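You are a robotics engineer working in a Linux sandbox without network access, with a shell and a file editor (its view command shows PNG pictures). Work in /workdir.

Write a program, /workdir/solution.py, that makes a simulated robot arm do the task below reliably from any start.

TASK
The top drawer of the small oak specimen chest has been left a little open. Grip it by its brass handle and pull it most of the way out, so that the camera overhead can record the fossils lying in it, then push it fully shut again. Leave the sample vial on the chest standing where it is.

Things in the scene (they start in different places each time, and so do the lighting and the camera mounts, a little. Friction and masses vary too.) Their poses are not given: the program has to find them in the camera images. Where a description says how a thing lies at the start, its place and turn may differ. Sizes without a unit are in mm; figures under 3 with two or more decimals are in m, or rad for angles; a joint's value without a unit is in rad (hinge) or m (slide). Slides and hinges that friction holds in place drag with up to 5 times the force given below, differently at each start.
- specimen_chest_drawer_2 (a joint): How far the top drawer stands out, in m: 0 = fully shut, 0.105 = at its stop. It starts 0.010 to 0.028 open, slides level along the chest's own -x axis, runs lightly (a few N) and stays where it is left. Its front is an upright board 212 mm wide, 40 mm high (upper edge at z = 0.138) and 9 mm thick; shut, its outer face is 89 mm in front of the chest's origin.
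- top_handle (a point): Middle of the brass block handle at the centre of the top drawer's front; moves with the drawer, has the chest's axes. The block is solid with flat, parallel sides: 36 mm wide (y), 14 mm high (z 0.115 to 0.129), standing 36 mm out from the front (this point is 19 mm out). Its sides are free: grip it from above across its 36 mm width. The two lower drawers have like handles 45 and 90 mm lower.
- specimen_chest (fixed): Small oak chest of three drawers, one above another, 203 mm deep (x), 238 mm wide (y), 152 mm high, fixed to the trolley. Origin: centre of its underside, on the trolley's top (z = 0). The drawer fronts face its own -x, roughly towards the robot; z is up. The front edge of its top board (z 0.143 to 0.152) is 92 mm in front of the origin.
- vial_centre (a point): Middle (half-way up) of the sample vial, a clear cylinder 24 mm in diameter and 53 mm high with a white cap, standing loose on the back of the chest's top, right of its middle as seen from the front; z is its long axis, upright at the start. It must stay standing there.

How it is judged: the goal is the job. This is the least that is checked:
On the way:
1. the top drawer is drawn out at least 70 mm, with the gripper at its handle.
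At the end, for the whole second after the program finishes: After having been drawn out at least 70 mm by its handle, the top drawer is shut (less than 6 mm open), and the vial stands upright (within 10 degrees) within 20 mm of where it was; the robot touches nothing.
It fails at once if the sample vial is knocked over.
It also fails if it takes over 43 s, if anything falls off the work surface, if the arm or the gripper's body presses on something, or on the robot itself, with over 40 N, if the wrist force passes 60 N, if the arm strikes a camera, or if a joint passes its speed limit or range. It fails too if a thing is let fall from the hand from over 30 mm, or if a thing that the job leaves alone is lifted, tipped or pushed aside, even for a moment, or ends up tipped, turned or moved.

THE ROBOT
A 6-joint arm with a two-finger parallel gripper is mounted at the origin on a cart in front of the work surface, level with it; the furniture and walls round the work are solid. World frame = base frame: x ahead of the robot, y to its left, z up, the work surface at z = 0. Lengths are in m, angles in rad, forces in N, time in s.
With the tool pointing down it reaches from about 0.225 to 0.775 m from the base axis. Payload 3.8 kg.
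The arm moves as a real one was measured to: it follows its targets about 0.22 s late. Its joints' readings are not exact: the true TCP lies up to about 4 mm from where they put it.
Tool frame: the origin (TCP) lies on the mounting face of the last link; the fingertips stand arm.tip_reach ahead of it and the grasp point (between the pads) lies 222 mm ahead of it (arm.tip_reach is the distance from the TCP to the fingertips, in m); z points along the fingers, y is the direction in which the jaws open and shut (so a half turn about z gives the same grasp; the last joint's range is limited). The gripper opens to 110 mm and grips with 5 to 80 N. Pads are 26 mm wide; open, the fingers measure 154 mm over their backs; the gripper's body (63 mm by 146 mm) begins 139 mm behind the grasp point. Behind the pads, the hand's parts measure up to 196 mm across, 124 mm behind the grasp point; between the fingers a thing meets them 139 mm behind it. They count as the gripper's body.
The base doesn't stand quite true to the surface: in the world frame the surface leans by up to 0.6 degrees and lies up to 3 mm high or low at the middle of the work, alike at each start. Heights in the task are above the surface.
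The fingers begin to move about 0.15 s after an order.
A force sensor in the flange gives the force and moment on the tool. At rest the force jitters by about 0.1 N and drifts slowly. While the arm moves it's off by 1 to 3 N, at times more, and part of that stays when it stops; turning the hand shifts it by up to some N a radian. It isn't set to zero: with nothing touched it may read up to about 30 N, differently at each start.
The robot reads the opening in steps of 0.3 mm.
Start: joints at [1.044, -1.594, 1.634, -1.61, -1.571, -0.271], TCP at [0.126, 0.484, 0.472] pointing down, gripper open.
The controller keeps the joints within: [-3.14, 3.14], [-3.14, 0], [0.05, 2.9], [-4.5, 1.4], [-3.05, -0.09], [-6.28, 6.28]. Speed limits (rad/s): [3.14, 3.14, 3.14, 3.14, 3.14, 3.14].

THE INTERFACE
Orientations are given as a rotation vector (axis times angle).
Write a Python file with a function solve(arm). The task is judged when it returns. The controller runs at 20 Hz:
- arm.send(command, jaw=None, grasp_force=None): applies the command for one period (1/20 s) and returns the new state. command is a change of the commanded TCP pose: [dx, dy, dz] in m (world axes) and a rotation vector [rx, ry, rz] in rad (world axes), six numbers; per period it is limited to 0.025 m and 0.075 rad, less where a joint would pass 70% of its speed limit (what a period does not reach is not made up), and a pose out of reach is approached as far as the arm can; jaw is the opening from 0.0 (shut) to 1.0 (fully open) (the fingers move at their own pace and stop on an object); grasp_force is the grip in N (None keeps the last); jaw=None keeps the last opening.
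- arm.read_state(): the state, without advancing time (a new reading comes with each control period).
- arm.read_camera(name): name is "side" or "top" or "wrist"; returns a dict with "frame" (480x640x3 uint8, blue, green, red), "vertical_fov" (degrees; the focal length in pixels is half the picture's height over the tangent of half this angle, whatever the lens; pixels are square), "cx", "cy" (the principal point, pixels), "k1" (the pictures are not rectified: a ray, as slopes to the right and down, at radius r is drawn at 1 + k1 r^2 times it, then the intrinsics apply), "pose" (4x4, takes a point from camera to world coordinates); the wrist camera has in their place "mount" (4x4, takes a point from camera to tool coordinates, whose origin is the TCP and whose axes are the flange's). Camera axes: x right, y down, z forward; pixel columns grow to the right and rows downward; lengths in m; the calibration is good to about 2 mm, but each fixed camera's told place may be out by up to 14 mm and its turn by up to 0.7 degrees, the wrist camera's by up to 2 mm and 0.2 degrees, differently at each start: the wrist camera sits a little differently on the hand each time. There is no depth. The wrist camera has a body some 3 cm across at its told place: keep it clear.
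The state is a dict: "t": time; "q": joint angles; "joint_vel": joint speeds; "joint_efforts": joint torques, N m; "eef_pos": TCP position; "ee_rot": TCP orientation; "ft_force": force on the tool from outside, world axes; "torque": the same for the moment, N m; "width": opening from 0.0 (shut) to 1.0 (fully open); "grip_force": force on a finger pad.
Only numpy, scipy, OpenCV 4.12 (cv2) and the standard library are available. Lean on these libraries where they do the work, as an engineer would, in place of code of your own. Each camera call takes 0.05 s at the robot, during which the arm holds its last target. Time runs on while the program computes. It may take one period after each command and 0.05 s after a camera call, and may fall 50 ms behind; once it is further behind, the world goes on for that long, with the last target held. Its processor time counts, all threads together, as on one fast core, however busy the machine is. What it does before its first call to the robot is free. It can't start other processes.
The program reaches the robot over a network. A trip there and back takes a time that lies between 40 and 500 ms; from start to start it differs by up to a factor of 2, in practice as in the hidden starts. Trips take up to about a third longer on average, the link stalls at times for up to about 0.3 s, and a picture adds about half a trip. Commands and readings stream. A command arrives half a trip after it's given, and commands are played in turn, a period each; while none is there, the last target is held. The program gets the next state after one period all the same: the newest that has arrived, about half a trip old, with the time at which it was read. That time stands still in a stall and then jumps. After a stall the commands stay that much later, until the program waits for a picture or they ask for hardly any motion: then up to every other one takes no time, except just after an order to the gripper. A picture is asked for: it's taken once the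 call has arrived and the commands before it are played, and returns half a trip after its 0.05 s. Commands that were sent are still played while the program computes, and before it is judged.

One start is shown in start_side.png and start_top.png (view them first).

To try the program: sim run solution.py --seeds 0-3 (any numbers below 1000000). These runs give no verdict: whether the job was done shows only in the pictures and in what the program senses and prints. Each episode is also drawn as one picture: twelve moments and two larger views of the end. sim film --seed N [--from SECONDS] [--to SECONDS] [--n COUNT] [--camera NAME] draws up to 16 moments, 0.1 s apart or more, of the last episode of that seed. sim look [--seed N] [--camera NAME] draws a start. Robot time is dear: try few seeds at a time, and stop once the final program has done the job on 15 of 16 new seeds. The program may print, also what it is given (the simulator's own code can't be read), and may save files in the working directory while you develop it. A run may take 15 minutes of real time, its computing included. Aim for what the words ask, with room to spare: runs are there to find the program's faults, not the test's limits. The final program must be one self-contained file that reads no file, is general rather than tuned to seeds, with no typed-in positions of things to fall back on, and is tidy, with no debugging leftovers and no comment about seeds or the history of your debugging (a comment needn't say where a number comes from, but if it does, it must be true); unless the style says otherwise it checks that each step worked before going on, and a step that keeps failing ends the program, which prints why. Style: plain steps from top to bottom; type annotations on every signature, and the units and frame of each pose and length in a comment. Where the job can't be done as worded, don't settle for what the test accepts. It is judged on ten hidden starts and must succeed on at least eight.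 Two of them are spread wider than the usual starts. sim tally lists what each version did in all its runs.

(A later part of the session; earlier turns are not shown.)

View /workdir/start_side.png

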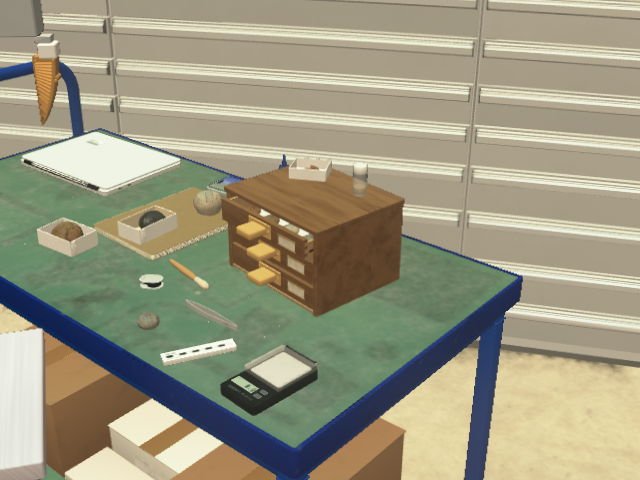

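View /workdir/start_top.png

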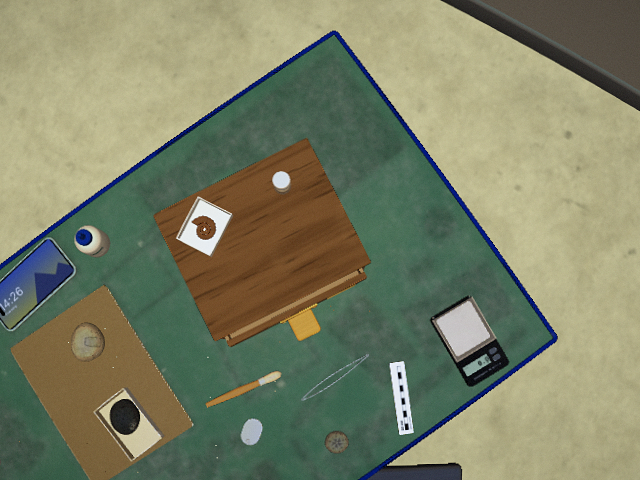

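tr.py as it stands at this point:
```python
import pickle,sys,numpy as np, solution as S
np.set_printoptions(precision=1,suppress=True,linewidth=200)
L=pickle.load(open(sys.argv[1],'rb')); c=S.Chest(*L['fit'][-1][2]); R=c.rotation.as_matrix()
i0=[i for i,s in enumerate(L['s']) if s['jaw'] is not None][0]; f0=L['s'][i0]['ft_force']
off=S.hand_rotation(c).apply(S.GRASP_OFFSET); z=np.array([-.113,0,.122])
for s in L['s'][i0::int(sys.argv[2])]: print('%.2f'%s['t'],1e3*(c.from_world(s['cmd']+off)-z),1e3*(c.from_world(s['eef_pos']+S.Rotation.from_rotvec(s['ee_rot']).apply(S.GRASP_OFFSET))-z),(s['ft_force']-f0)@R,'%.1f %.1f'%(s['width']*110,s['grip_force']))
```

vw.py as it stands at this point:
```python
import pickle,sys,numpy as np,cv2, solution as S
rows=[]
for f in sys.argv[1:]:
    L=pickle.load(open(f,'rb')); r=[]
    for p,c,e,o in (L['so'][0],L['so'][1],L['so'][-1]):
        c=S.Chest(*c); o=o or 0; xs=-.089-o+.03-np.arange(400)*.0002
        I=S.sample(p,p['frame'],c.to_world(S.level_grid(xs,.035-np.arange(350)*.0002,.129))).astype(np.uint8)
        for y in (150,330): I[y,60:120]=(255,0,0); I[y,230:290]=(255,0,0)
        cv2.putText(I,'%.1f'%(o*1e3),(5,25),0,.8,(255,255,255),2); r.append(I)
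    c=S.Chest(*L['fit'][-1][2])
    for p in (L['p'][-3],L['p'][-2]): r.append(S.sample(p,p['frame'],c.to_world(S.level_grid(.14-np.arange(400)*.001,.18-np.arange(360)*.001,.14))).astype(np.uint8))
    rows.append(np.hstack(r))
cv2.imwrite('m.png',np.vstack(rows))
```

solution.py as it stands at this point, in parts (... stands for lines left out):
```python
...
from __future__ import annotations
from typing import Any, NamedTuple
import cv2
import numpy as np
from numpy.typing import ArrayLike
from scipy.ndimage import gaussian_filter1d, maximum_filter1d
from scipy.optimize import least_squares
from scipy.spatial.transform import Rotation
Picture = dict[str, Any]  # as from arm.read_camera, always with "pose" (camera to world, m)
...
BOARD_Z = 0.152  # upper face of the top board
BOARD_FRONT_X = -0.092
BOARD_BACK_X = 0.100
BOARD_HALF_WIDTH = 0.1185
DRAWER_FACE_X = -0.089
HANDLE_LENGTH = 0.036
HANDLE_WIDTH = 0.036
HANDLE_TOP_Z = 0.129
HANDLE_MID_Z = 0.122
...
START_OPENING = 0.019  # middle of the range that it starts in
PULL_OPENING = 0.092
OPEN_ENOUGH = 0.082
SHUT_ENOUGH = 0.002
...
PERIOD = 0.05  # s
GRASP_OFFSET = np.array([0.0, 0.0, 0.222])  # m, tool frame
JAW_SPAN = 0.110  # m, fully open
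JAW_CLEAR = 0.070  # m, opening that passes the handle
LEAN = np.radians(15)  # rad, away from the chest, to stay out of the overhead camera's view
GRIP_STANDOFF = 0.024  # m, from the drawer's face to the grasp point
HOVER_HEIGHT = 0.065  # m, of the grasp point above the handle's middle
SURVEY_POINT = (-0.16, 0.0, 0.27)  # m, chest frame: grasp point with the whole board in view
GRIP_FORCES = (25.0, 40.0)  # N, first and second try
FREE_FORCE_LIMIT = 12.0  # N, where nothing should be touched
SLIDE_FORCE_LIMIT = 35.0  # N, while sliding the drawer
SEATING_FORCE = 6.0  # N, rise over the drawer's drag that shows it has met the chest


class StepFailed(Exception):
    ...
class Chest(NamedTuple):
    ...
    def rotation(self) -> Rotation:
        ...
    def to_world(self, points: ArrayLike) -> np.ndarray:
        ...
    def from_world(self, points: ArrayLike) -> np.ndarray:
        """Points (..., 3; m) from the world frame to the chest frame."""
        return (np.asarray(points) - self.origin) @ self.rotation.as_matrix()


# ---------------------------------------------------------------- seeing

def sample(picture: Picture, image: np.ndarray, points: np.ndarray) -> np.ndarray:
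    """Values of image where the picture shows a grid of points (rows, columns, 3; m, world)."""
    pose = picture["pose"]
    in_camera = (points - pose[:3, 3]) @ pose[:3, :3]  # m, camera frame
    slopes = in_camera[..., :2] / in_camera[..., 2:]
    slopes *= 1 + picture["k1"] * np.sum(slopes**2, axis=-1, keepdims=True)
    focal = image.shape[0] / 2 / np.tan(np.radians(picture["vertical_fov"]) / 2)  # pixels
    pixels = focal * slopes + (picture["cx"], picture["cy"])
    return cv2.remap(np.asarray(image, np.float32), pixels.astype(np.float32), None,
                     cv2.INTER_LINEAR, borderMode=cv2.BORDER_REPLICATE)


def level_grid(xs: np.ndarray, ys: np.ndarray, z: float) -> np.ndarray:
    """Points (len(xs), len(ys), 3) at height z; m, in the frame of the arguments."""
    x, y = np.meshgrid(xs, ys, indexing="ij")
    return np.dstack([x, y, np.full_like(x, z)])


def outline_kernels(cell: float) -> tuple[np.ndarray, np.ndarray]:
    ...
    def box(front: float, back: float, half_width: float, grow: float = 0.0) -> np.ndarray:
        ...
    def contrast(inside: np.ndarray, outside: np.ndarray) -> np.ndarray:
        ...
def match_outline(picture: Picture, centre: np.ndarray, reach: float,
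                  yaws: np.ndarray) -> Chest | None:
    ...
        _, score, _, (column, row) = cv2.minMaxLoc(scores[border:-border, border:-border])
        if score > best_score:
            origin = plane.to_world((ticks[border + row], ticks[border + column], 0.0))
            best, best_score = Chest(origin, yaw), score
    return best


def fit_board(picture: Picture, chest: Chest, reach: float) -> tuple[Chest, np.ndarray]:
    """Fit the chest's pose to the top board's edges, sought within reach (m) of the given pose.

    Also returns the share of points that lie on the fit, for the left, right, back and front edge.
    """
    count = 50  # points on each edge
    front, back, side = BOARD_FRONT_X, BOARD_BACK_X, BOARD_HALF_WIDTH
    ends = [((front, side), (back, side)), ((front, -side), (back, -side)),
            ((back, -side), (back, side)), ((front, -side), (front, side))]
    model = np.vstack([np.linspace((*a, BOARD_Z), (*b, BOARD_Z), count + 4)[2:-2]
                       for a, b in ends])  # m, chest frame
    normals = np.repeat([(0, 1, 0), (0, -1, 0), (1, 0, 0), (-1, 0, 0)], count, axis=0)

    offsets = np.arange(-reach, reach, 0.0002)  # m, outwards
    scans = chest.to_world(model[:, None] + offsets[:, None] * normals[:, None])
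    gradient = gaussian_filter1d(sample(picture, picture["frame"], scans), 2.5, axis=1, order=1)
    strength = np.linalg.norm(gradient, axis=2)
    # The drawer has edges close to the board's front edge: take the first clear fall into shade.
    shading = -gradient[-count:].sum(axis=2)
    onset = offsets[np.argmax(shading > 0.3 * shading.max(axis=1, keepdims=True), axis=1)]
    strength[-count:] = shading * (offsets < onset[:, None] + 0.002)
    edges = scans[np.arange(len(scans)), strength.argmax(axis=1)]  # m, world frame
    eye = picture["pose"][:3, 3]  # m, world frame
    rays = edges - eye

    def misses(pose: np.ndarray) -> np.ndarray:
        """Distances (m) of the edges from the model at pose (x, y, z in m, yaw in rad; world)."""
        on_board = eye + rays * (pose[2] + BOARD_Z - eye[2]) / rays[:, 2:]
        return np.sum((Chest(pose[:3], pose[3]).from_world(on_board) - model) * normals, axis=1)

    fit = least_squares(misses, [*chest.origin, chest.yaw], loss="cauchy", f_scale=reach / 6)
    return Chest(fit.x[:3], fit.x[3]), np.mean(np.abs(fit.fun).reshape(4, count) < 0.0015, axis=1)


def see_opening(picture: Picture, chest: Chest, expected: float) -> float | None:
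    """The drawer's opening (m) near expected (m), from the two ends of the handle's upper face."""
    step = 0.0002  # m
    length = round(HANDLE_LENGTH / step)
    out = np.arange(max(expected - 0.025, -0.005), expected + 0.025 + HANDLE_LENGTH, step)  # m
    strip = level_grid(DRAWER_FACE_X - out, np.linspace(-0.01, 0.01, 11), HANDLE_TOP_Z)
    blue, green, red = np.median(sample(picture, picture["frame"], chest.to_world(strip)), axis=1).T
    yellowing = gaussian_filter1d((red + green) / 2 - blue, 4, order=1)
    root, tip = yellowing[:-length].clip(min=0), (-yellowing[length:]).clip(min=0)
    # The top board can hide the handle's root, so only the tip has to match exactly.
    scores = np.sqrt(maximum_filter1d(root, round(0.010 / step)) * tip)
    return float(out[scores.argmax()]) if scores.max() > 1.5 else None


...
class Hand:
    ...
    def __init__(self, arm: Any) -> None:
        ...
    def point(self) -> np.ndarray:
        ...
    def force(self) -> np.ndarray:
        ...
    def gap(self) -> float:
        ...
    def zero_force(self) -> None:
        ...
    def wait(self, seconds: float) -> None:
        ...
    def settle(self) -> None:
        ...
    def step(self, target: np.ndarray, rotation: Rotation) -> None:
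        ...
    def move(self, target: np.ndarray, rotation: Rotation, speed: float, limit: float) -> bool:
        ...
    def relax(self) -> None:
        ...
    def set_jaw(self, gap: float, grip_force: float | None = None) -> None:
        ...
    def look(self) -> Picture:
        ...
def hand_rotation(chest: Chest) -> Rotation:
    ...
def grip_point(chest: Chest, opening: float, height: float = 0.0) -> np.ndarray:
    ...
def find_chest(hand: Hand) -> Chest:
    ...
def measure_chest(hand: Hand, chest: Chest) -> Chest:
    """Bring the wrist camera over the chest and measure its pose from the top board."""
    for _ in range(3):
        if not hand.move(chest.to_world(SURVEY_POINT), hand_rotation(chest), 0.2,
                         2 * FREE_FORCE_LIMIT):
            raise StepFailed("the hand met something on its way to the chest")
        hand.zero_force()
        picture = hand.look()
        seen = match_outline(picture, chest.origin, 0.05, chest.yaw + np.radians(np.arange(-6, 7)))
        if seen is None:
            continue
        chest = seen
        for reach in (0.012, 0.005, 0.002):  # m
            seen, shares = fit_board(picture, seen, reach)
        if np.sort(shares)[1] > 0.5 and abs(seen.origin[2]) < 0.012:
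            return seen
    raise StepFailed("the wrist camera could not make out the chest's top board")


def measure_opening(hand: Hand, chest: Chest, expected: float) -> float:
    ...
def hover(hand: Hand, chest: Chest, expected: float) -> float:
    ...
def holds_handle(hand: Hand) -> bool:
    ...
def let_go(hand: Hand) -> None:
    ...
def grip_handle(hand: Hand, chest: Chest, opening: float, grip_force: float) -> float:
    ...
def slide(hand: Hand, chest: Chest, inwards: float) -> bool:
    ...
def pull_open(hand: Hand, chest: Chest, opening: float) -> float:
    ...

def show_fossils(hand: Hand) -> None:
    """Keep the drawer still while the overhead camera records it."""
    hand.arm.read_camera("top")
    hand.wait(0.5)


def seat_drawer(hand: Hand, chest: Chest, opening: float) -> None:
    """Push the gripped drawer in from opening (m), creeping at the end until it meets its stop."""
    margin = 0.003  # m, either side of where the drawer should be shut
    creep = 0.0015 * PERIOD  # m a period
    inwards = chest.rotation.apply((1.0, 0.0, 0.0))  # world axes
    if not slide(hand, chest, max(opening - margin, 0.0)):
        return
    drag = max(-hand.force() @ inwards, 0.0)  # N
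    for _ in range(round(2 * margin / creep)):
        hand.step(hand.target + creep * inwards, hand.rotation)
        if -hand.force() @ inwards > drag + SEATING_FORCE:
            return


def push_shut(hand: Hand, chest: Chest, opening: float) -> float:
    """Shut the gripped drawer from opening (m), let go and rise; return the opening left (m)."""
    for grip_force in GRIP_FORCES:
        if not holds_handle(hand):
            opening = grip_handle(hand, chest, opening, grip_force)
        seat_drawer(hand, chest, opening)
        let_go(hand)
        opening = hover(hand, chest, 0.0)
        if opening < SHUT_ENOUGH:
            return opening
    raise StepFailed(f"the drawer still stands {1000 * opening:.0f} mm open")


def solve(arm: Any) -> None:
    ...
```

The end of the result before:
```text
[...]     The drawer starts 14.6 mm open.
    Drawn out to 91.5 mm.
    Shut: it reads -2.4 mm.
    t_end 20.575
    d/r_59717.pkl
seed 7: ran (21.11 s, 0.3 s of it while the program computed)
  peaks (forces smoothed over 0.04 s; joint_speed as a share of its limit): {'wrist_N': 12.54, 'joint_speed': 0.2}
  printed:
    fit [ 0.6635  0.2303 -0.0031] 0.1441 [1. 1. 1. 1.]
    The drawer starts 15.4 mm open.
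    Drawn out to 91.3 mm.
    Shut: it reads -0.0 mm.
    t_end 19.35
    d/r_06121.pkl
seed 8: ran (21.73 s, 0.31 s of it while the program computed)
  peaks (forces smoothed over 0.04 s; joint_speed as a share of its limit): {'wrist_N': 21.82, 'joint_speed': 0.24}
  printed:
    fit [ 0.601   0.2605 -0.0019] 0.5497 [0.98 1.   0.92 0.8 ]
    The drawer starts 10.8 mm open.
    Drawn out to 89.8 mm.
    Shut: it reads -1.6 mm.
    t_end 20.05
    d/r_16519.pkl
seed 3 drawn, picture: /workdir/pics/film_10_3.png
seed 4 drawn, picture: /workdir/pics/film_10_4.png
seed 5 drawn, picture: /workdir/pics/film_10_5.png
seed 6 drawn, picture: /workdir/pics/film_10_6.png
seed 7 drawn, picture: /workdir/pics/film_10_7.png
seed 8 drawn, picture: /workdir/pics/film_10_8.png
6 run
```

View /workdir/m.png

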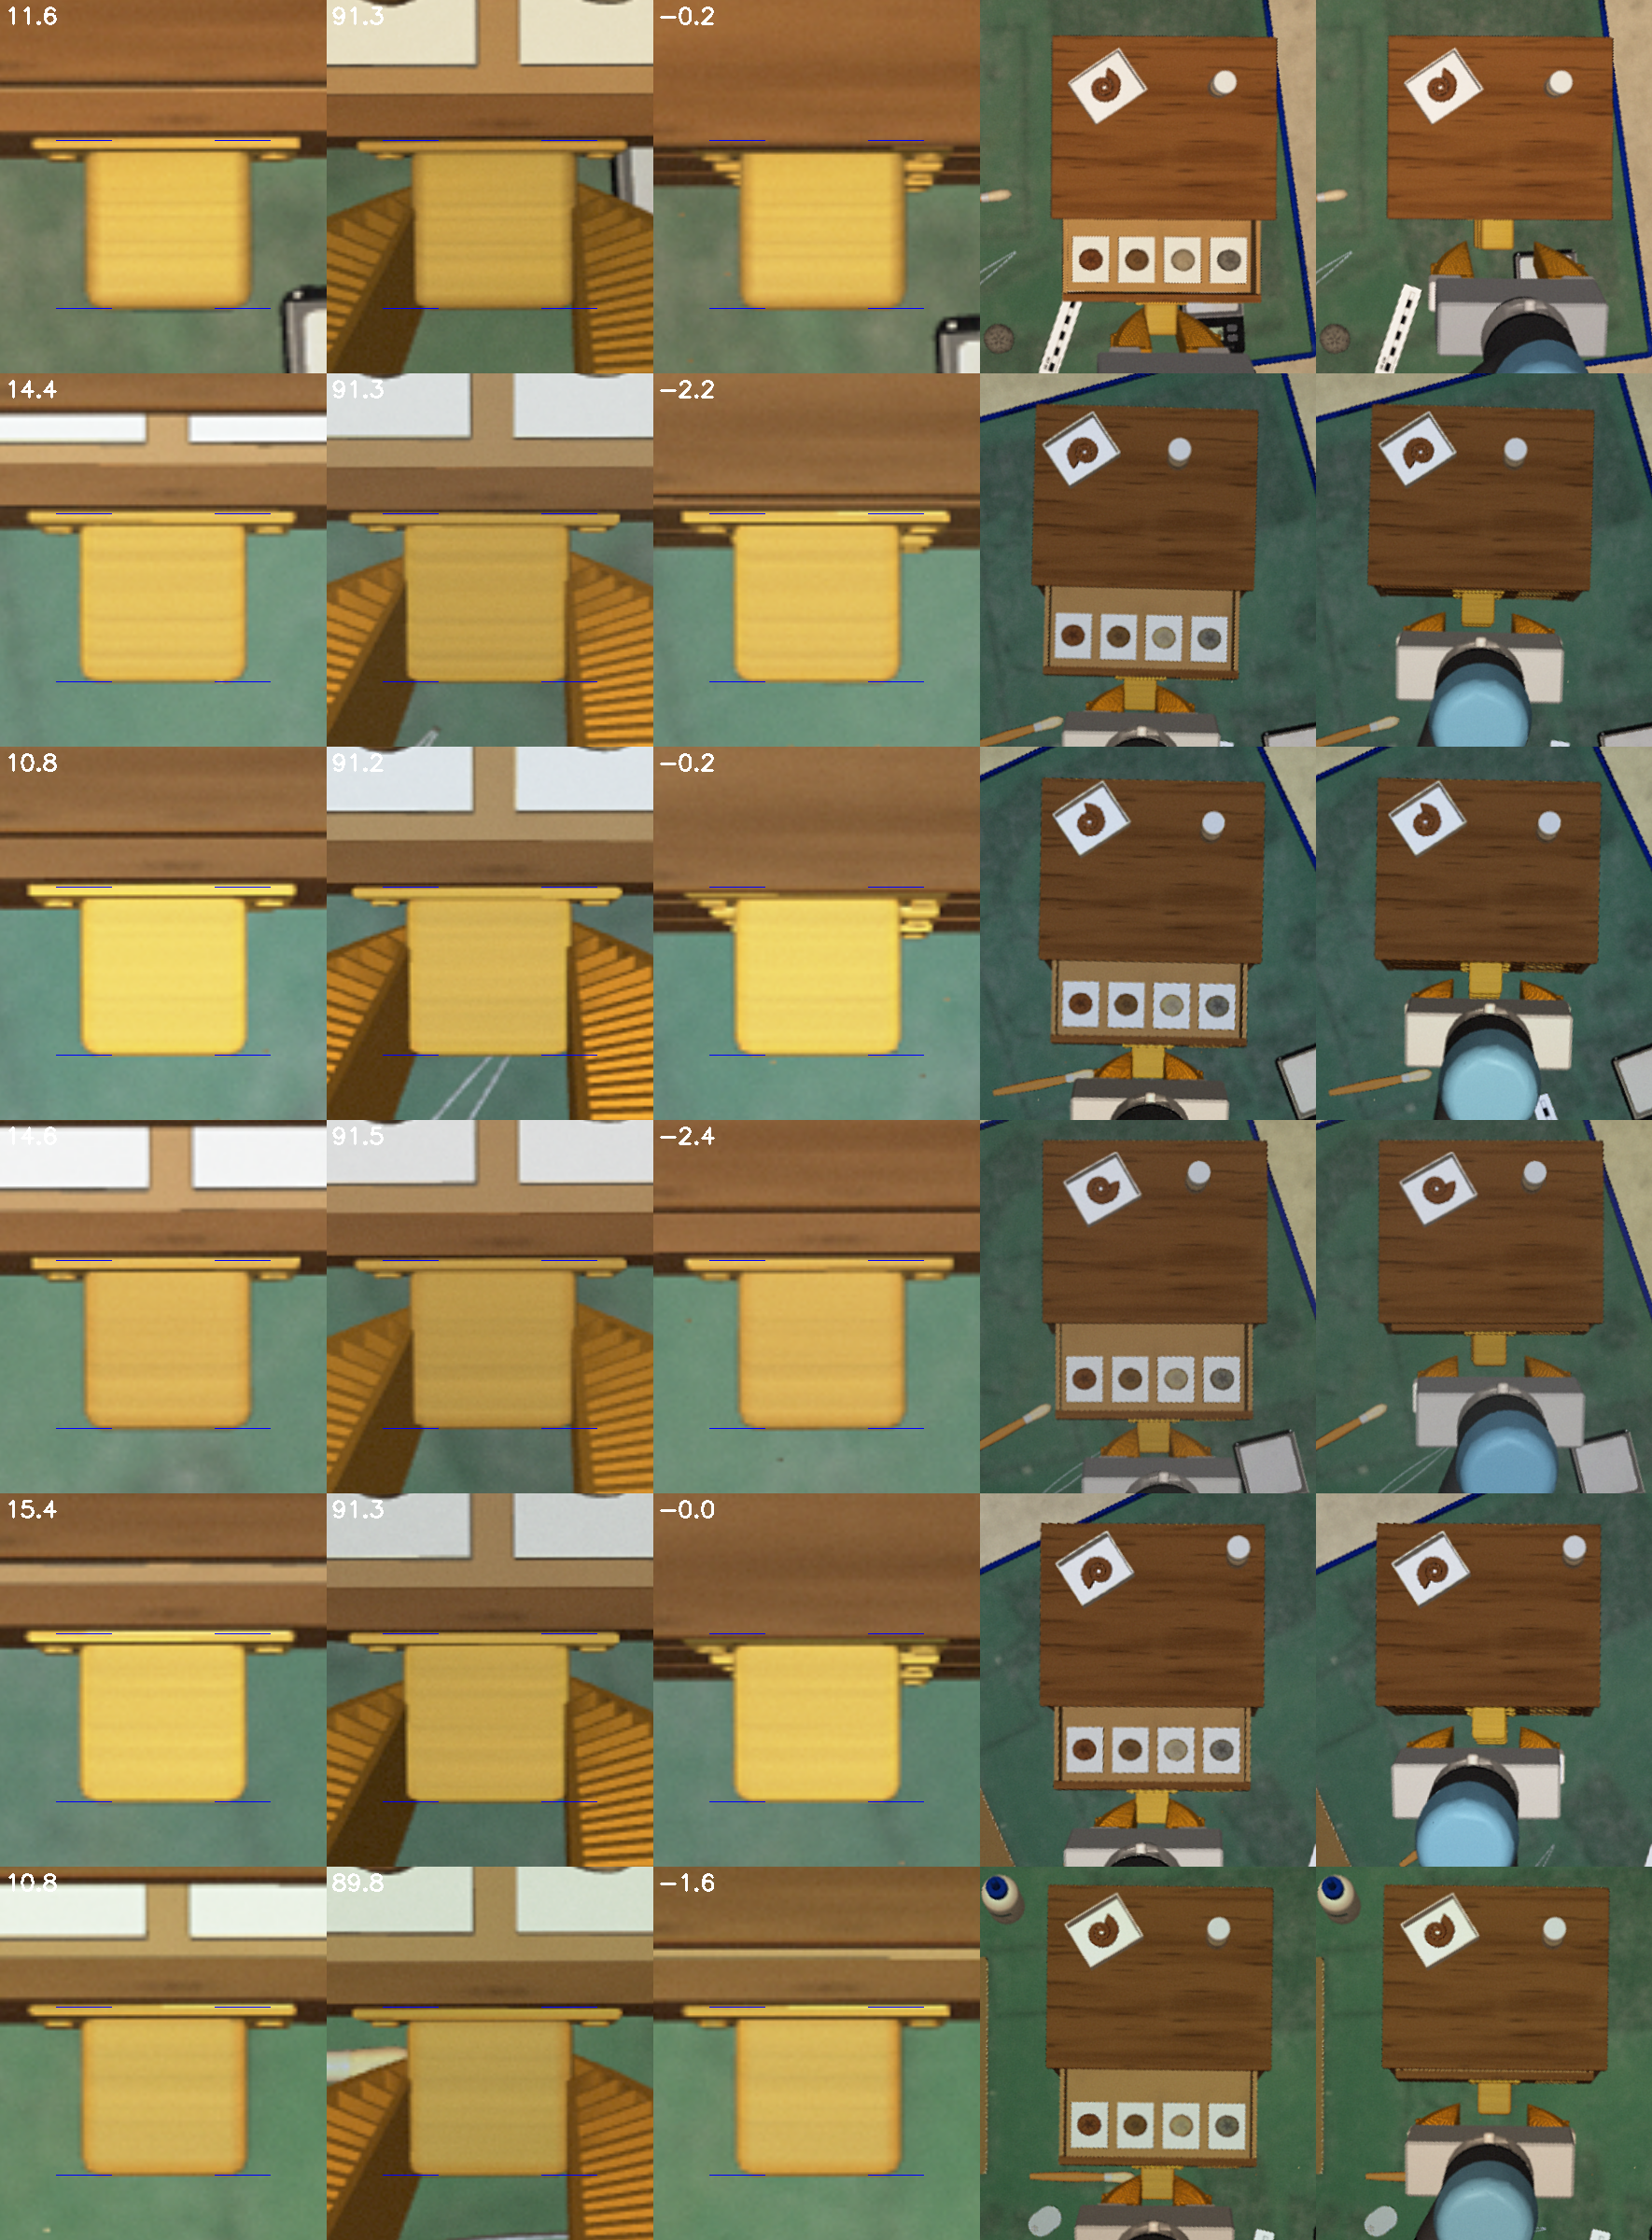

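```bash
cd /workdir; cat > vf.py <<'E'
import pickle,sys,numpy as np,cv2, solution as S
r=[]
for f in sys.argv[1:]:
    L=pickle.load(open(f,'rb')); p=L['fit'][0][0]; c=S.Chest(*L['fit'][-1][2])
    I=S.sample(p,p['frame'],c.to_world(S.level_grid(.15-np.arange(640)*.0005,.15-np.arange(600)*.0005,.152))).astype(np.uint8)
    for cc,col in ((L['fit'][0][1],(255,0,0)),(L['fit'][-1][2],(0,0,255))):
        q=c.from_world(S.Chest(*cc).to_world([(-.092,.1185,0),(.1,.1185,0),(.1,-.1185,0),(-.092,-.1185,0)]))
        cv2.polylines(I,[np.int32((.15-q[:,1::-1])/.0005)],True,col)
    r.append(I)
cv2.imwrite('m.png',np.vstack([np.hstack(r[:3]),np.hstack(r[3:])]))
E
python3 vf.py $(grep -o 'd/r_.*' log1); python3 tr.py d/r_16519.pkl 5
```

View /workdir/m.png

```text
5.47 [-36.4   0.   65. ] [-36.4  -0.   65. ] [0. 0. 0.] 109.9 0.0
5.72 [-34.5  -0.   60. ] [-36.4  -0.   64.9] [-0.   0.2  0.1] 100.9 0.0
5.97 [-29.2   0.   46.6] [-34.9  -0.   61.2] [-0.3 -0.1  0.2] 70.1 0.0
6.22 [-22.2  -0.   28.9] [-30.2  -0.1  49.5] [-0.1  0.3  0.1] 70.1 0.0
6.47 [-15.6   0.   12.2] [-23.6  -0.1  32.9] [-0.1 -0.   0.3] 70.1 0.0
6.72 [-11.5  -0.    1.8] [-17.2  -0.1  16.3] [0.4 0.2 0. ] 70.1 0.0
6.96 [-10.8   0.    0. ] [-12.9  -0.    5.3] [-0.   0.6 -0.1] 70.1 0.0
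7.22 [-10.8   0.    0. ] [-11.1   0.    0.7] [-0.5  0.5 -0.3] 70.1 0.0
7.47 [-10.8   0.    0. ] [-10.8   0.    0.1] [-0.2  0.4 -0.1] 70.1 0.0
7.72 [-10.8   0.    0. ] [-10.8  -0.1   0. ] [-0.2 -0.2 -0.4] 33.6 25.0
7.97 [-10.8   0.    0. ] [-10.8  -0.1   0. ] [-0.4 -0.5  0.1] 33.6 25.0
8.22 [-11.9  -0.1   0. ] [-10.8  -0.1   0. ] [-0.4 -0.4  0. ] 33.6 25.0
8.47 [-18.2  -0.1   0. ] [-11.5  -0.2   0. ] [ 1.6 -0.4 -1.2] 33.6 25.0
8.72 [-29.3  -0.1   0. ] [-16.6  -0.2   0. ] [ 2.4  0.1 -1.4] 33.6 25.0
8.97 [-43.7  -0.1   0. ] [-26.6  -0.1  -0. ] [ 2.5 -0.1 -2.2] 33.6 25.0
9.22 [-59.1  -0.1   0. ] [-40.   -0.1   0. ] [ 1.9  1.2 -1.8] 33.6 25.0
9.47 [-73.5  -0.1   0. ] [-55.    0.    0.1] [ 1.9  2.6 -1.9] 33.6 25.0
9.72 [-84.6  -0.1   0. ] [-69.5   0.1   0.1] [ 1.6  2.4 -0.2] 33.6 25.0
9.97 [-90.9  -0.1   0. ] [-80.8   0.1   0.2] [1.4 2.8 0.3] 33.6 25.0
10.22 [-92.   -0.1   0. ] [-88.3   0.1   0.3] [1.7 2.9 1.5] 33.6 25.0
10.47 [-92.   -0.1   0. ] [-90.7   0.1   0.4] [15.9  0.2 -8.1] 33.6 25.0
11.02 [-90.9   0.1   0.5] [-90.8   0.2   0.5] [18.3 -0.1 -9.3] 33.6 25.0
11.36 [-90.9   0.1   0.5] [-90.6   0.2   0.5] [ 6.6 -0.2 -4.9] 33.6 25.0
11.61 [-90.7   0.1   0.5] [-90.6   0.2   0.5] [ 6.1 -0.2 -4.4] 33.6 25.0
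11.86 [-86.8   0.1   0.5] [-90.5   0.2   0.5] [ 3.1  0.4 -2.2] 33.6 25.0
12.10 [-77.6   0.1   0.5] [-88.3   0.2   0.4] [-2.1  1.  -0.5] 33.6 25.0
12.35 [-64.4   0.1   0.5] [-81.    0.1   0.4] [-1.8  0.9 -0.1] 33.6 25.0
12.60 [-49.    0.1   0.5] [-69.4   0.1   0.3] [-2.3  0.  -1.9] 33.6 25.0
12.86 [-33.4   0.1   0.5] [-54.4   0.    0.3] [-2.  -0.8 -2.4] 33.6 25.0
13.11 [-19.7   0.1   0.5] [-38.9  -0.    0.2] [-1.7 -0.7 -3.2] 33.6 25.0
13.35 [-9.6  0.1  0.5] [-25.1  -0.1   0.2] [-2.1 -1.7 -3.3] 33.6 25.0
13.60 [-4.5  0.1  0.5] [-13.7  -0.1   0.1] [-1.8 -1.8 -3.3] 33.6 25.0
13.86 [-4.   0.1  0.5] [-6.6 -0.1  0.2] [-1.5 -1.9 -2.8] 33.6 25.0
14.10 [-4.   0.1  0.5] [-4.7 -0.1  0.2] [-1.6 -1.7 -3. ] 33.6 25.0
14.35 [-3.9  0.1  0.5] [-4.4 -0.1  0.2] [-1.8 -1.5 -2.9] 33.6 25.0
14.61 [-3.5  0.1  0.5] [-4.3 -0.1  0.2] [-1.5 -1.6 -3.1] 33.6 25.0
14.84 [-3.1  0.1  0.5] [-4.  -0.1  0.2] [-1.8 -1.6 -3.3] 33.6 25.0
15.11 [-2.8  0.1  0.5] [-3.6 -0.1  0.2] [-1.7 -1.8 -3.2] 33.6 25.0
15.34 [-2.4  0.1  0.5] [-3.3 -0.1  0.2] [-1.7 -1.7 -2.7] 33.6 25.0
15.60 [-2.   0.1  0.5] [-2.9 -0.1  0.2] [-1.8 -1.8 -3.1] 33.6 25.0
15.84 [-1.6  0.1  0.5] [-2.5 -0.1  0.2] [-1.9 -1.8 -3. ] 33.6 25.0
16.10 [-1.3  0.1  0.5] [-2.1 -0.1  0.2] [-1.6 -1.8 -3.2] 33.6 25.0
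16.36 [-0.9  0.1  0.5] [-1.7 -0.1  0.2] [-1.9 -2.  -3. ] 33.6 25.0
16.61 [-0.5  0.1  0.5] [-1.4 -0.1  0.2] [-1.8 -1.7 -2.9] 33.6 25.0
16.85 [-0.1  0.1  0.5] [-1.  -0.1  0.2] [-1.8 -1.9 -3.1] 33.6 25.0
17.09 [0.2 0.1 0.5] [-0.6 -0.1  0.2] [-1.9 -1.7 -2.8] 33.6 25.0
17.35 [0.6 0.1 0.5] [-0.2 -0.1  0.1] [-1.7 -1.9 -3.1] 33.6 25.0
17.60 [1.  0.1 0.5] [ 0.1 -0.1  0.1] [-2.  -1.8 -3.2] 33.6 25.0
17.86 [1.4 0.1 0.5] [ 0.5 -0.1  0.1] [-2.  -1.9 -3.3] 33.6 25.0
18.11 [1.7 0.1 0.5] [ 0.9 -0.1  0.1] [-1.8 -2.  -2.9] 33.6 25.0
18.35 [2.  0.1 0.5] [ 1.3 -0.1  0.1] [-1.7 -1.9 -3.1] 33.6 25.0
18.61 [2.  0.1 0.5] [1.9 0.1 0.4] [ 0.   0.4 -0.5] 56.2 0.0
18.86 [-4.3  0.1 21.3] [1.8 0.1 0.8] [-0.1  0.5 -1. ] 69.9 0.0
19.11 [-15.    0.   56.9] [-2.5  0.1 15.1] [-0.3  0.7 -0.7] 70.1 0.0
19.36 [-17.4  -0.   65. ] [-11.5  -0.2  46.7] [ 0.8 -0.  -0.2] 70.1 0.0
19.60 [-17.4  -0.   65. ] [-16.4  -0.1  62.3] [ 0.3  1.1 -0.5] 70.1 0.0
19.86 [-17.4  -0.   65. ] [-17.3  -0.   64.7] [-0.1  0.5 -0.7] 70.1 0.0
```

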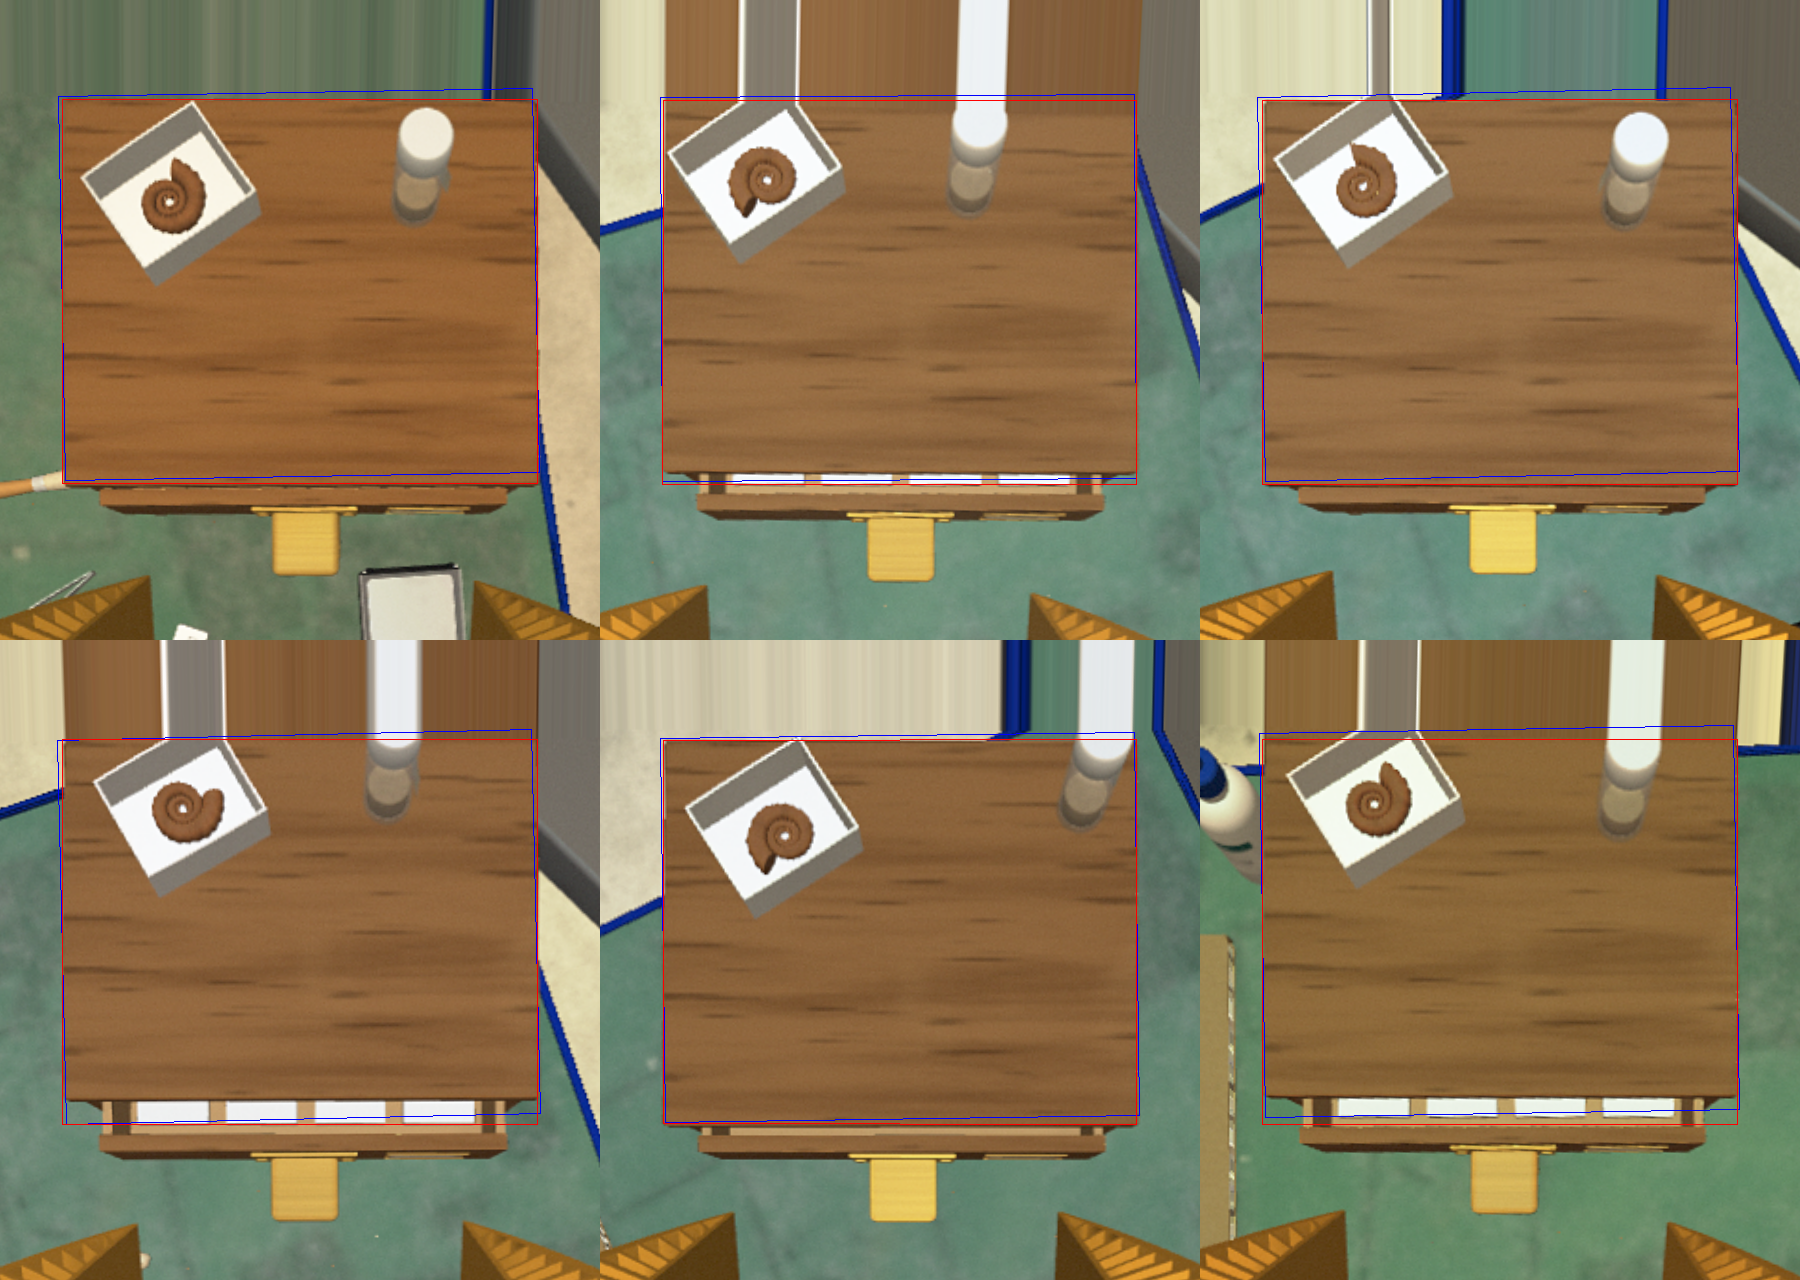

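```bash
cd /workdir; python3 - <<'E'
s=open('solution.py').read()
def r(a,b):
    global s
    assert s.count(a)==1,a
    s=s.replace(a,b)
def between(a,b,new):
    global s
    s=s[:s.index(a)]+new+s[s.index(b):]
r("(-0.16, 0.0, 0.27)","(-0.16, 0.0, 0.34)")
between("def sample(","def level_grid",'''def project(picture: Picture, points: np.ndarray) -> np.ndarray:
    """Pixels (..., 2; column and row) at which the picture shows points (..., 3; m, world)."""
    pose = picture["pose"]
    in_camera = (points - pose[:3, 3]) @ pose[:3, :3]  # m, camera frame
    slopes = in_camera[..., :2] / in_camera[..., 2:]
    slopes *= 1 + picture["k1"] * np.sum(slopes**2, axis=-1, keepdims=True)
    focal = len(picture["frame"]) / 2 / np.tan(np.radians(picture["vertical_fov"]) / 2)  # pixels
    return focal * slopes + (picture["cx"], picture["cy"])


def sample(picture: Picture, image: np.ndarray, points: np.ndarray) -> np.ndarray:
    """Values of image where the picture shows a grid of points (rows, columns, 3; m, world)."""
    return cv2.remap(np.asarray(image, np.float32), project(picture, points).astype(np.float32),
                     None, cv2.INTER_LINEAR, borderMode=cv2.BORDER_REPLICATE)


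''')
between("def fit_board(","def see_opening",'''def board_edges(picture: Picture, chest: Chest,
                reach: float) -> tuple[np.ndarray, np.ndarray, np.ndarray]:
    """Seek the top board's left, right, back and front edge within reach (m) of the given pose.

    Returns three arrays (4 edges, points, 3): the model's points (m, chest frame), their outward
    normals (chest axes) and the points found (m, world frame; NaN where no edge shows).
    """
    front, back, side = BOARD_FRONT_X, BOARD_BACK_X, BOARD_HALF_WIDTH
    ends = [((front, side), (back, side)), ((front, -side), (back, -side)),
            ((back, -side), (back, side)), ((front, -side), (front, side))]
    model = np.array([np.linspace((*a, BOARD_Z), (*b, BOARD_Z), 54)[2:-2] for a, b in ends])
    normals = np.broadcast_to([[(0, 1, 0)], [(0, -1, 0)], [(1, 0, 0)], [(-1, 0, 0)]], model.shape)
    offsets = np.arange(-reach, reach, 0.0002)  # m, outwards
    scans = chest.to_world(model[:, :, None] + offsets[:, None] * normals[:, :, None])
    colours = np.array([sample(picture, picture["frame"], scan) for scan in scans])
    brightness = colours.sum(axis=3) + 1

    # Three edges show as a change of tint. The front one, with oak beyond it, falls into shade.
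    tint_change = gaussian_filter1d(colours / brightness[..., None], 3, axis=2, order=1)
    strength = np.linalg.norm(tint_change, axis=3)
    strength[3] = -gaussian_filter1d(brightness[3] / brightness[3].mean(), 3, axis=1, order=1)
    # Going outwards, the first clear change is the board's; later ones belong to other things.
    peak = strength.max(axis=2, keepdims=True)
    onset = offsets[np.argmax(strength > 0.3 * peak, axis=2)]  # m, outwards
    found = offsets[np.argmax(strength * (offsets < onset[..., None] + 0.002), axis=2)]
    found[peak[..., 0] < 0.003] = np.nan
    return model, normals, chest.to_world(model + found[..., None] * normals)


def fit_board(picture: Picture, chest: Chest, reach: float,
              edge_count: int) -> tuple[Chest, np.ndarray]:
    """Fit the chest's pose to the first edge_count board edges, within reach (m) of its given pose.

    Also returns, for each of these edges, the share of its points that lie on the fit.
    """
    model, normals, found = (part[:edge_count] for part in board_edges(picture, chest, reach))
    eye = picture["pose"][:3, 3]  # m, world frame
    rays = found - eye

    def misses(pose: np.ndarray) -> np.ndarray:
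        """Distances (m) of the edges from the model at pose (x, y, z in m, yaw in rad; world)."""
        on_board = eye + rays * (pose[2] + BOARD_Z - eye[2]) / rays[..., 2:]
        offsets = Chest(pose[:3], pose[3]).from_world(on_board) - model
        return np.nan_to_num(np.sum(offsets * normals, axis=2), nan=reach).ravel()

    fit = least_squares(misses, [*chest.origin, chest.yaw], loss="cauchy", f_scale=reach / 8)
    shares = np.mean(np.abs(fit.fun).reshape(edge_count, -1) < 0.001, axis=1)
    return Chest(fit.x[:3], fit.x[3]), shares


def board_in_view(picture: Picture, chest: Chest) -> bool:
    """Whether the picture takes in the whole top board, with room to spare."""
    spare = 0.012  # m
    corners = level_grid(np.array([BOARD_FRONT_X - spare, BOARD_BACK_X + spare]),
                         np.array([-1, 1]) * (BOARD_HALF_WIDTH + spare), BOARD_Z)  # m, chest frame
    pixels = project(picture, chest.to_world(corners))
    return bool(np.all((pixels > 0) & (pixels < picture["frame"].shape[1::-1])))


''')
r('''        for reach in (0.012, 0.005, 0.002):  # m
            seen, shares = fit_board(picture, seen, reach)
        if np.sort(shares)[1] > 0.5 and abs(seen.origin[2]) < 0.012:
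''','''        # The drawer's edges lie close to the board's front edge, so that one is used last.
        for reach, edge_count in ((0.014, 3), (0.006, 3), (0.004, 4)):  # reach in m
            seen, shares = fit_board(picture, seen, reach, edge_count)
        if board_in_view(picture, seen) and shares.min() > 0.45 and abs(seen.origin[2]) < 0.012:
''')
between("def seat_drawer(","def push_shut",'''def seat_drawer(hand: Hand, chest: Chest, opening: float) -> bool:
    """Push the gripped drawer in from opening (m), creeping at the end; True if it meets a stop."""
    short, beyond = 0.003, 0.008  # m, before and past where the drawer should be shut
    creep = 0.0015 * PERIOD  # m a period
    inwards = chest.rotation.apply((1.0, 0.0, 0.0))  # world axes
    if not slide(hand, chest, max(opening - short, 0.0)):
        return True
    drag = max(-hand.force() @ inwards, 0.0)  # N
    for _ in range(round((short + beyond) / creep)):
        hand.step(hand.target + creep * inwards, hand.rotation)
        if -hand.force() @ inwards > drag + SEATING_FORCE:
            return True
    return False


''')
r("        seat_drawer(hand, chest, opening)\n","        seated = seat_drawer(hand, chest, opening)\n")
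r("if opening < SHUT_ENOUGH","if seated and opening < SHUT_ENOUGH")
r('f"the drawer still stands {1000 * opening:.0f} mm open"','f"the drawer was not both felt and seen to shut ({1000 * opening:.1f} mm)"')
open('solution.py','w').write(s)
w=open('wrap.txt').read().replace("(p,c,r)","(p,c,r,n)").replace("r<.003","n==4")
open('wrap.txt','w').write(w)
E
cat > off.py <<'E'
import pickle,glob,sys,numpy as np,solution as S
np.set_printoptions(precision=2,suppress=True,linewidth=200)
rng=np.random.default_rng(0)
for f in sys.argv[1:]:
    L=pickle.load(open(f,'rb'))
    if 'w' in L: p=L['w'][0]; c=S.Chest(np.r_[L['c'][:2],0],L['c'][2])
    else: p=L['fit'][0][0]; c=S.Chest(*L['fit'][0][1])
    R=[];Sh=[];M=[]
    for k in range(12):
        m=s=S.match_outline(p,c.origin+rng.uniform(-.025,.025,3),.05,c.yaw+rng.uniform(-.06,.06)+np.radians(np.arange(-6,7)))
        for a in ((.014,3),(.006,3),(.004,4)): s,sh=S.fit_board(p,s,*a)
        R.append([*s.origin,s.yaw]);Sh.append(sh);M.append([*s.from_world(m.origin)[:2],m.yaw-s.yaw])
    print(f,np.median(R,0)*1e3,np.ptp(R,axis=0)*1e3,np.min(Sh,0),S.board_in_view(p,s),np.abs(M).max(0)*1e3)
E
python3 off.py d/p_0* d/r_*
```

```text
d/p_0.601.pkl [591.35 266.31  -3.92 447.04] [0.01 0.01 0.05 0.19] [1.   1.   0.72 1.  ] True [ 6.46  2.3  24.35]
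d/p_0.605.pkl [593.31  61.16  -2.92 448.52] [0.02 0.01 0.03 0.27] [1.  1.  0.8 1. ] True [ 5.64  1.76 26.48]
d/r_06121.pkl [663.65 230.2   -3.5  144.47] [0.04 0.01 0.03 0.42] [0.98 1.   0.82 1.  ] False [ 3.84  2.97 29.66]
d/r_15936.pkl [660.02 150.    -3.76 132.73] [0.01 0.01 0.02 0.17] [1.   0.98 0.86 1.  ] False [ 8.2   2.79 35.35]
d/r_16519.pkl [600.13 260.    -2.22 550.95] [0.06 0.04 0.09 0.3 ] [0.92 0.92 0.04 0.82] False [ 9.1   2.93 30.52]
d/r_53828.pkl [672.74 184.48  -4.92 297.76] [0.18 0.05 0.04 0.72] [0.86 0.96 0.02 0.92] False [ 8.94  2.64 27.36]
d/r_55522.pkl [591.39 266.25  -3.31 447.35] [0.02 0.01 0.02 0.28] [0.94 1.   0.8  0.98] False [ 5.04  1.69 21.63]
d/r_59717.pkl [658.03 121.6   -2.43 264.22] [0.06 0.04 0.05 0.42] [0.92 0.9  0.12 0.7 ] False [ 8.96  2.88 31.45]
d/r_98092.pkl [593.24  61.21  -2.76 448.19] [0.02 0.01 0.02 0.15] [1.   0.92 0.9  0.98] False [ 6.84  2.56 42.28]
```

```bash
cd /workdir; cat solution.py wrap.txt > dev.py; for s in 4 6 8; do sim run dev.py --seeds $s; done | tee log2; python3 vw.py $(grep -o 'd/r_.*' log2); python3 off.py $(grep -o 'd/r_.*' log2)
```

View /workdir/m.png

```text
seed 4: ran (22.25 s, 0.26 s of it while the program computed)
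  peaks (forces smoothed over 0.04 s; joint_speed as a share of its limit): {'wrist_N': 13.85, 'joint_speed': 0.23}
  printed:
    fit [ 0.6835  0.1876 -0.0055] 0.2988 [0.98 1.   0.92 1.  ]
    The drawer starts 20.8 mm open.
    Drawn out to 91.5 mm.
    Shut: it reads -0.0 mm.
    t_end 20.4417
    d/r_53828.pkl
seed 4 drawn, picture: /workdir/pics/film_11_4.png
1 run
seed 6: ran (21.45 s, 0.32 s of it while the program computed)
  peaks (forces smoothed over 0.04 s; joint_speed as a share of its limit): {'wrist_N': 11.82, 'joint_speed': 0.25}
  printed:
    fit [ 0.6753  0.1261 -0.0029] 0.264 [1.   0.94 0.86 0.98]
    The drawer starts 27.6 mm open.
    Drawn out to 91.5 mm.
    Shut: it reads -0.0 mm.
    t_end 19.75
    d/r_59717.pkl
seed 6 drawn, picture: /workdir/pics/film_12_6.png
1 run
seed 8: ran (21.38 s, 0.49 s of it while the program computed)
  peaks (forces smoothed over 0.04 s; joint_speed as a share of its limit): {'wrist_N': 11.58, 'joint_speed': 0.24}
  printed:
    fit [ 0.6136  0.268  -0.0027] 0.5502 [1.   1.   0.86 0.98]
    The drawer starts 25.4 mm open.
    Drawn out to 91.4 mm.
    Shut: it reads -0.2 mm.
    t_end 19.7167
    d/r_16519.pkl
seed 8 drawn, picture: /workdir/pics/film_13_8.png
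1 run
d/r_53828.pkl [683.46 187.6   -5.52 298.89] [0.02 0.01 0.03 0.08] [0.98 1.   0.92 1.  ] True [ 6.54  2.2  18.8 ]
d/r_59717.pkl [675.34 126.13  -2.9  263.88] [0.02 0.02 0.06 0.46] [1.   0.9  0.84 0.98] True [13.03  3.2  29.44]
d/r_16519.pkl [613.62 268.06  -2.75 550.16] [0.02 0.02 0.05 0.13] [1.   1.   0.84 0.98] True [ 9.82  2.83 34.83]
```

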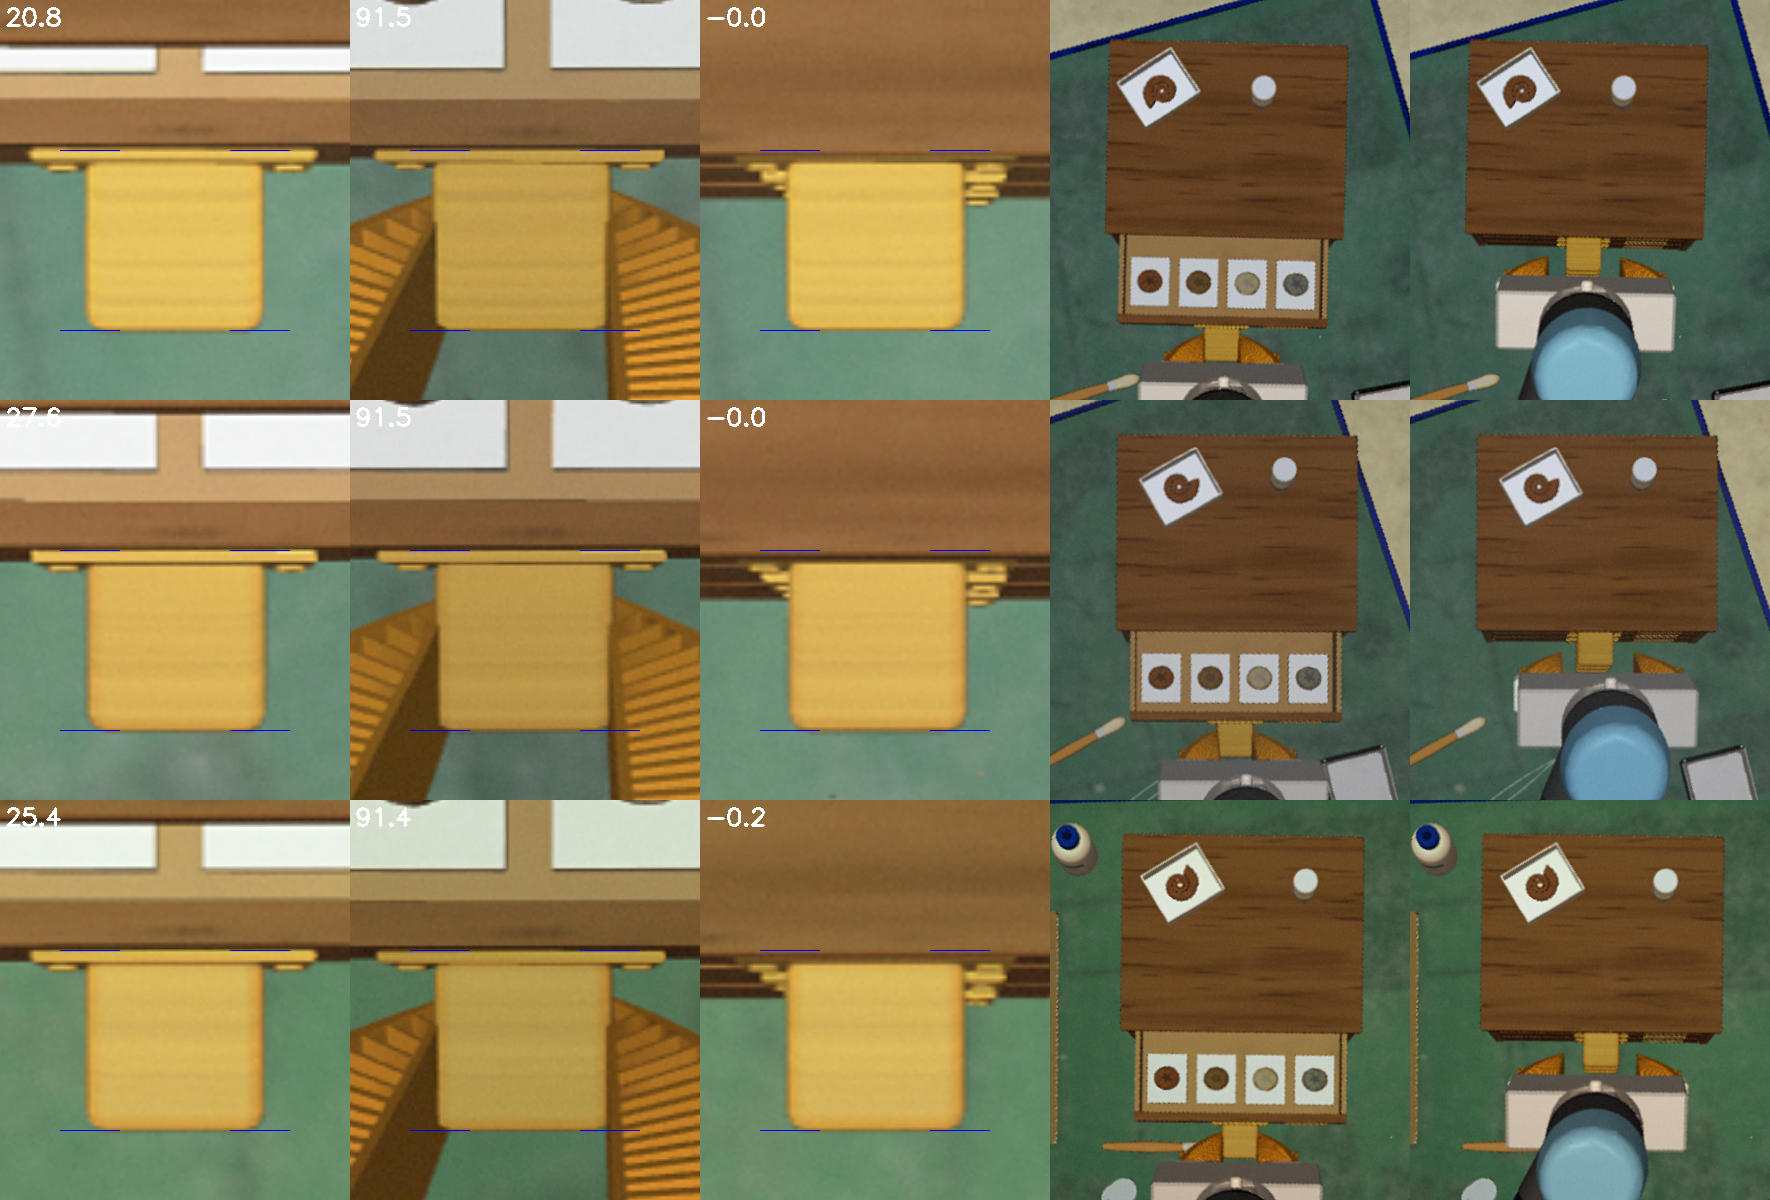

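```bash
cd /workdir; sed -i 's/((0.014, 3), (0.006, 3)/((0.022, 3), (0.008, 3)/' solution.py; grep -n "0.022, 3" solution.py
cat > stress.py <<'E'
import pickle,glob,sys,numpy as np,solution as S
np.set_printoptions(precision=2,suppress=True,linewidth=200)
rng=np.random.default_rng(0)
def lit(p,g): return {**p,'frame':np.clip(p['frame']*g+rng.normal(0,1.5,p['frame'].shape),0,255).astype(np.uint8)}
class H:
    def __init__(s,p): s.arm=s; s.p=p
    def read_camera(s,n): return s.p
for f in sys.argv[1:]:
    L=pickle.load(open(f,'rb')); c=S.Chest(*L['fit'][-1][2]); E=[]
    for k in range(12):
        g=rng.uniform(.6,1.3)*rng.uniform(.87,1.13,3)
        try: t=S.find_chest(H(lit(L['p'][0],g)))
        except S.StepFailed: print('  top fail',g); continue
        p=lit(L['fit'][-3][0],g); s=S.match_outline(p,t.origin,.05,t.yaw+np.radians(np.arange(-6,7)))
        if s is None: print('  wrist fail',g); continue
        for a in ((.022,3),(.008,3),(.004,4)): s,sh=S.fit_board(p,s,*a)
        o=[S.see_opening(lit(q,g),c,*e) for q,_,e,_ in L['so']]
        E.append([np.linalg.norm((t.origin-c.origin)[:2]),abs(t.yaw-c.yaw),np.linalg.norm(s.origin-c.origin),(1-sh.min())/1e3,max(1 if a is None else abs(a-b[3]) for a,b in zip(o,L['so']))])
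    print(f,np.max(E,0)*1e3)
E
python3 stress.py d/r_*
```

```text
345:        for reach, edge_count in ((0.022, 3), (0.008, 3), (0.004, 4)):  # reach in m
d/r_06121.pkl [8.88 3.29 0.51 0.2  0.  ]
  wrist fail [0.73 0.84 0.66]
d/r_15936.pkl [ 5.69 13.93  0.24  0.14  0.2 ]
  wrist fail [0.96 0.97 0.76]
d/r_16519.pkl [17.22 36.79  0.13  0.14  0.  ]
d/r_53828.pkl [11.12 28.2   0.07  0.14  0.2 ]
d/r_55522.pkl [13.11  5.39  0.24  0.22  1.8 ]
d/r_59717.pkl [11.43  2.28  0.07  0.18  0.2 ]
d/r_98092.pkl [15.05 18.32  0.32  0.12  0.2 ]
```

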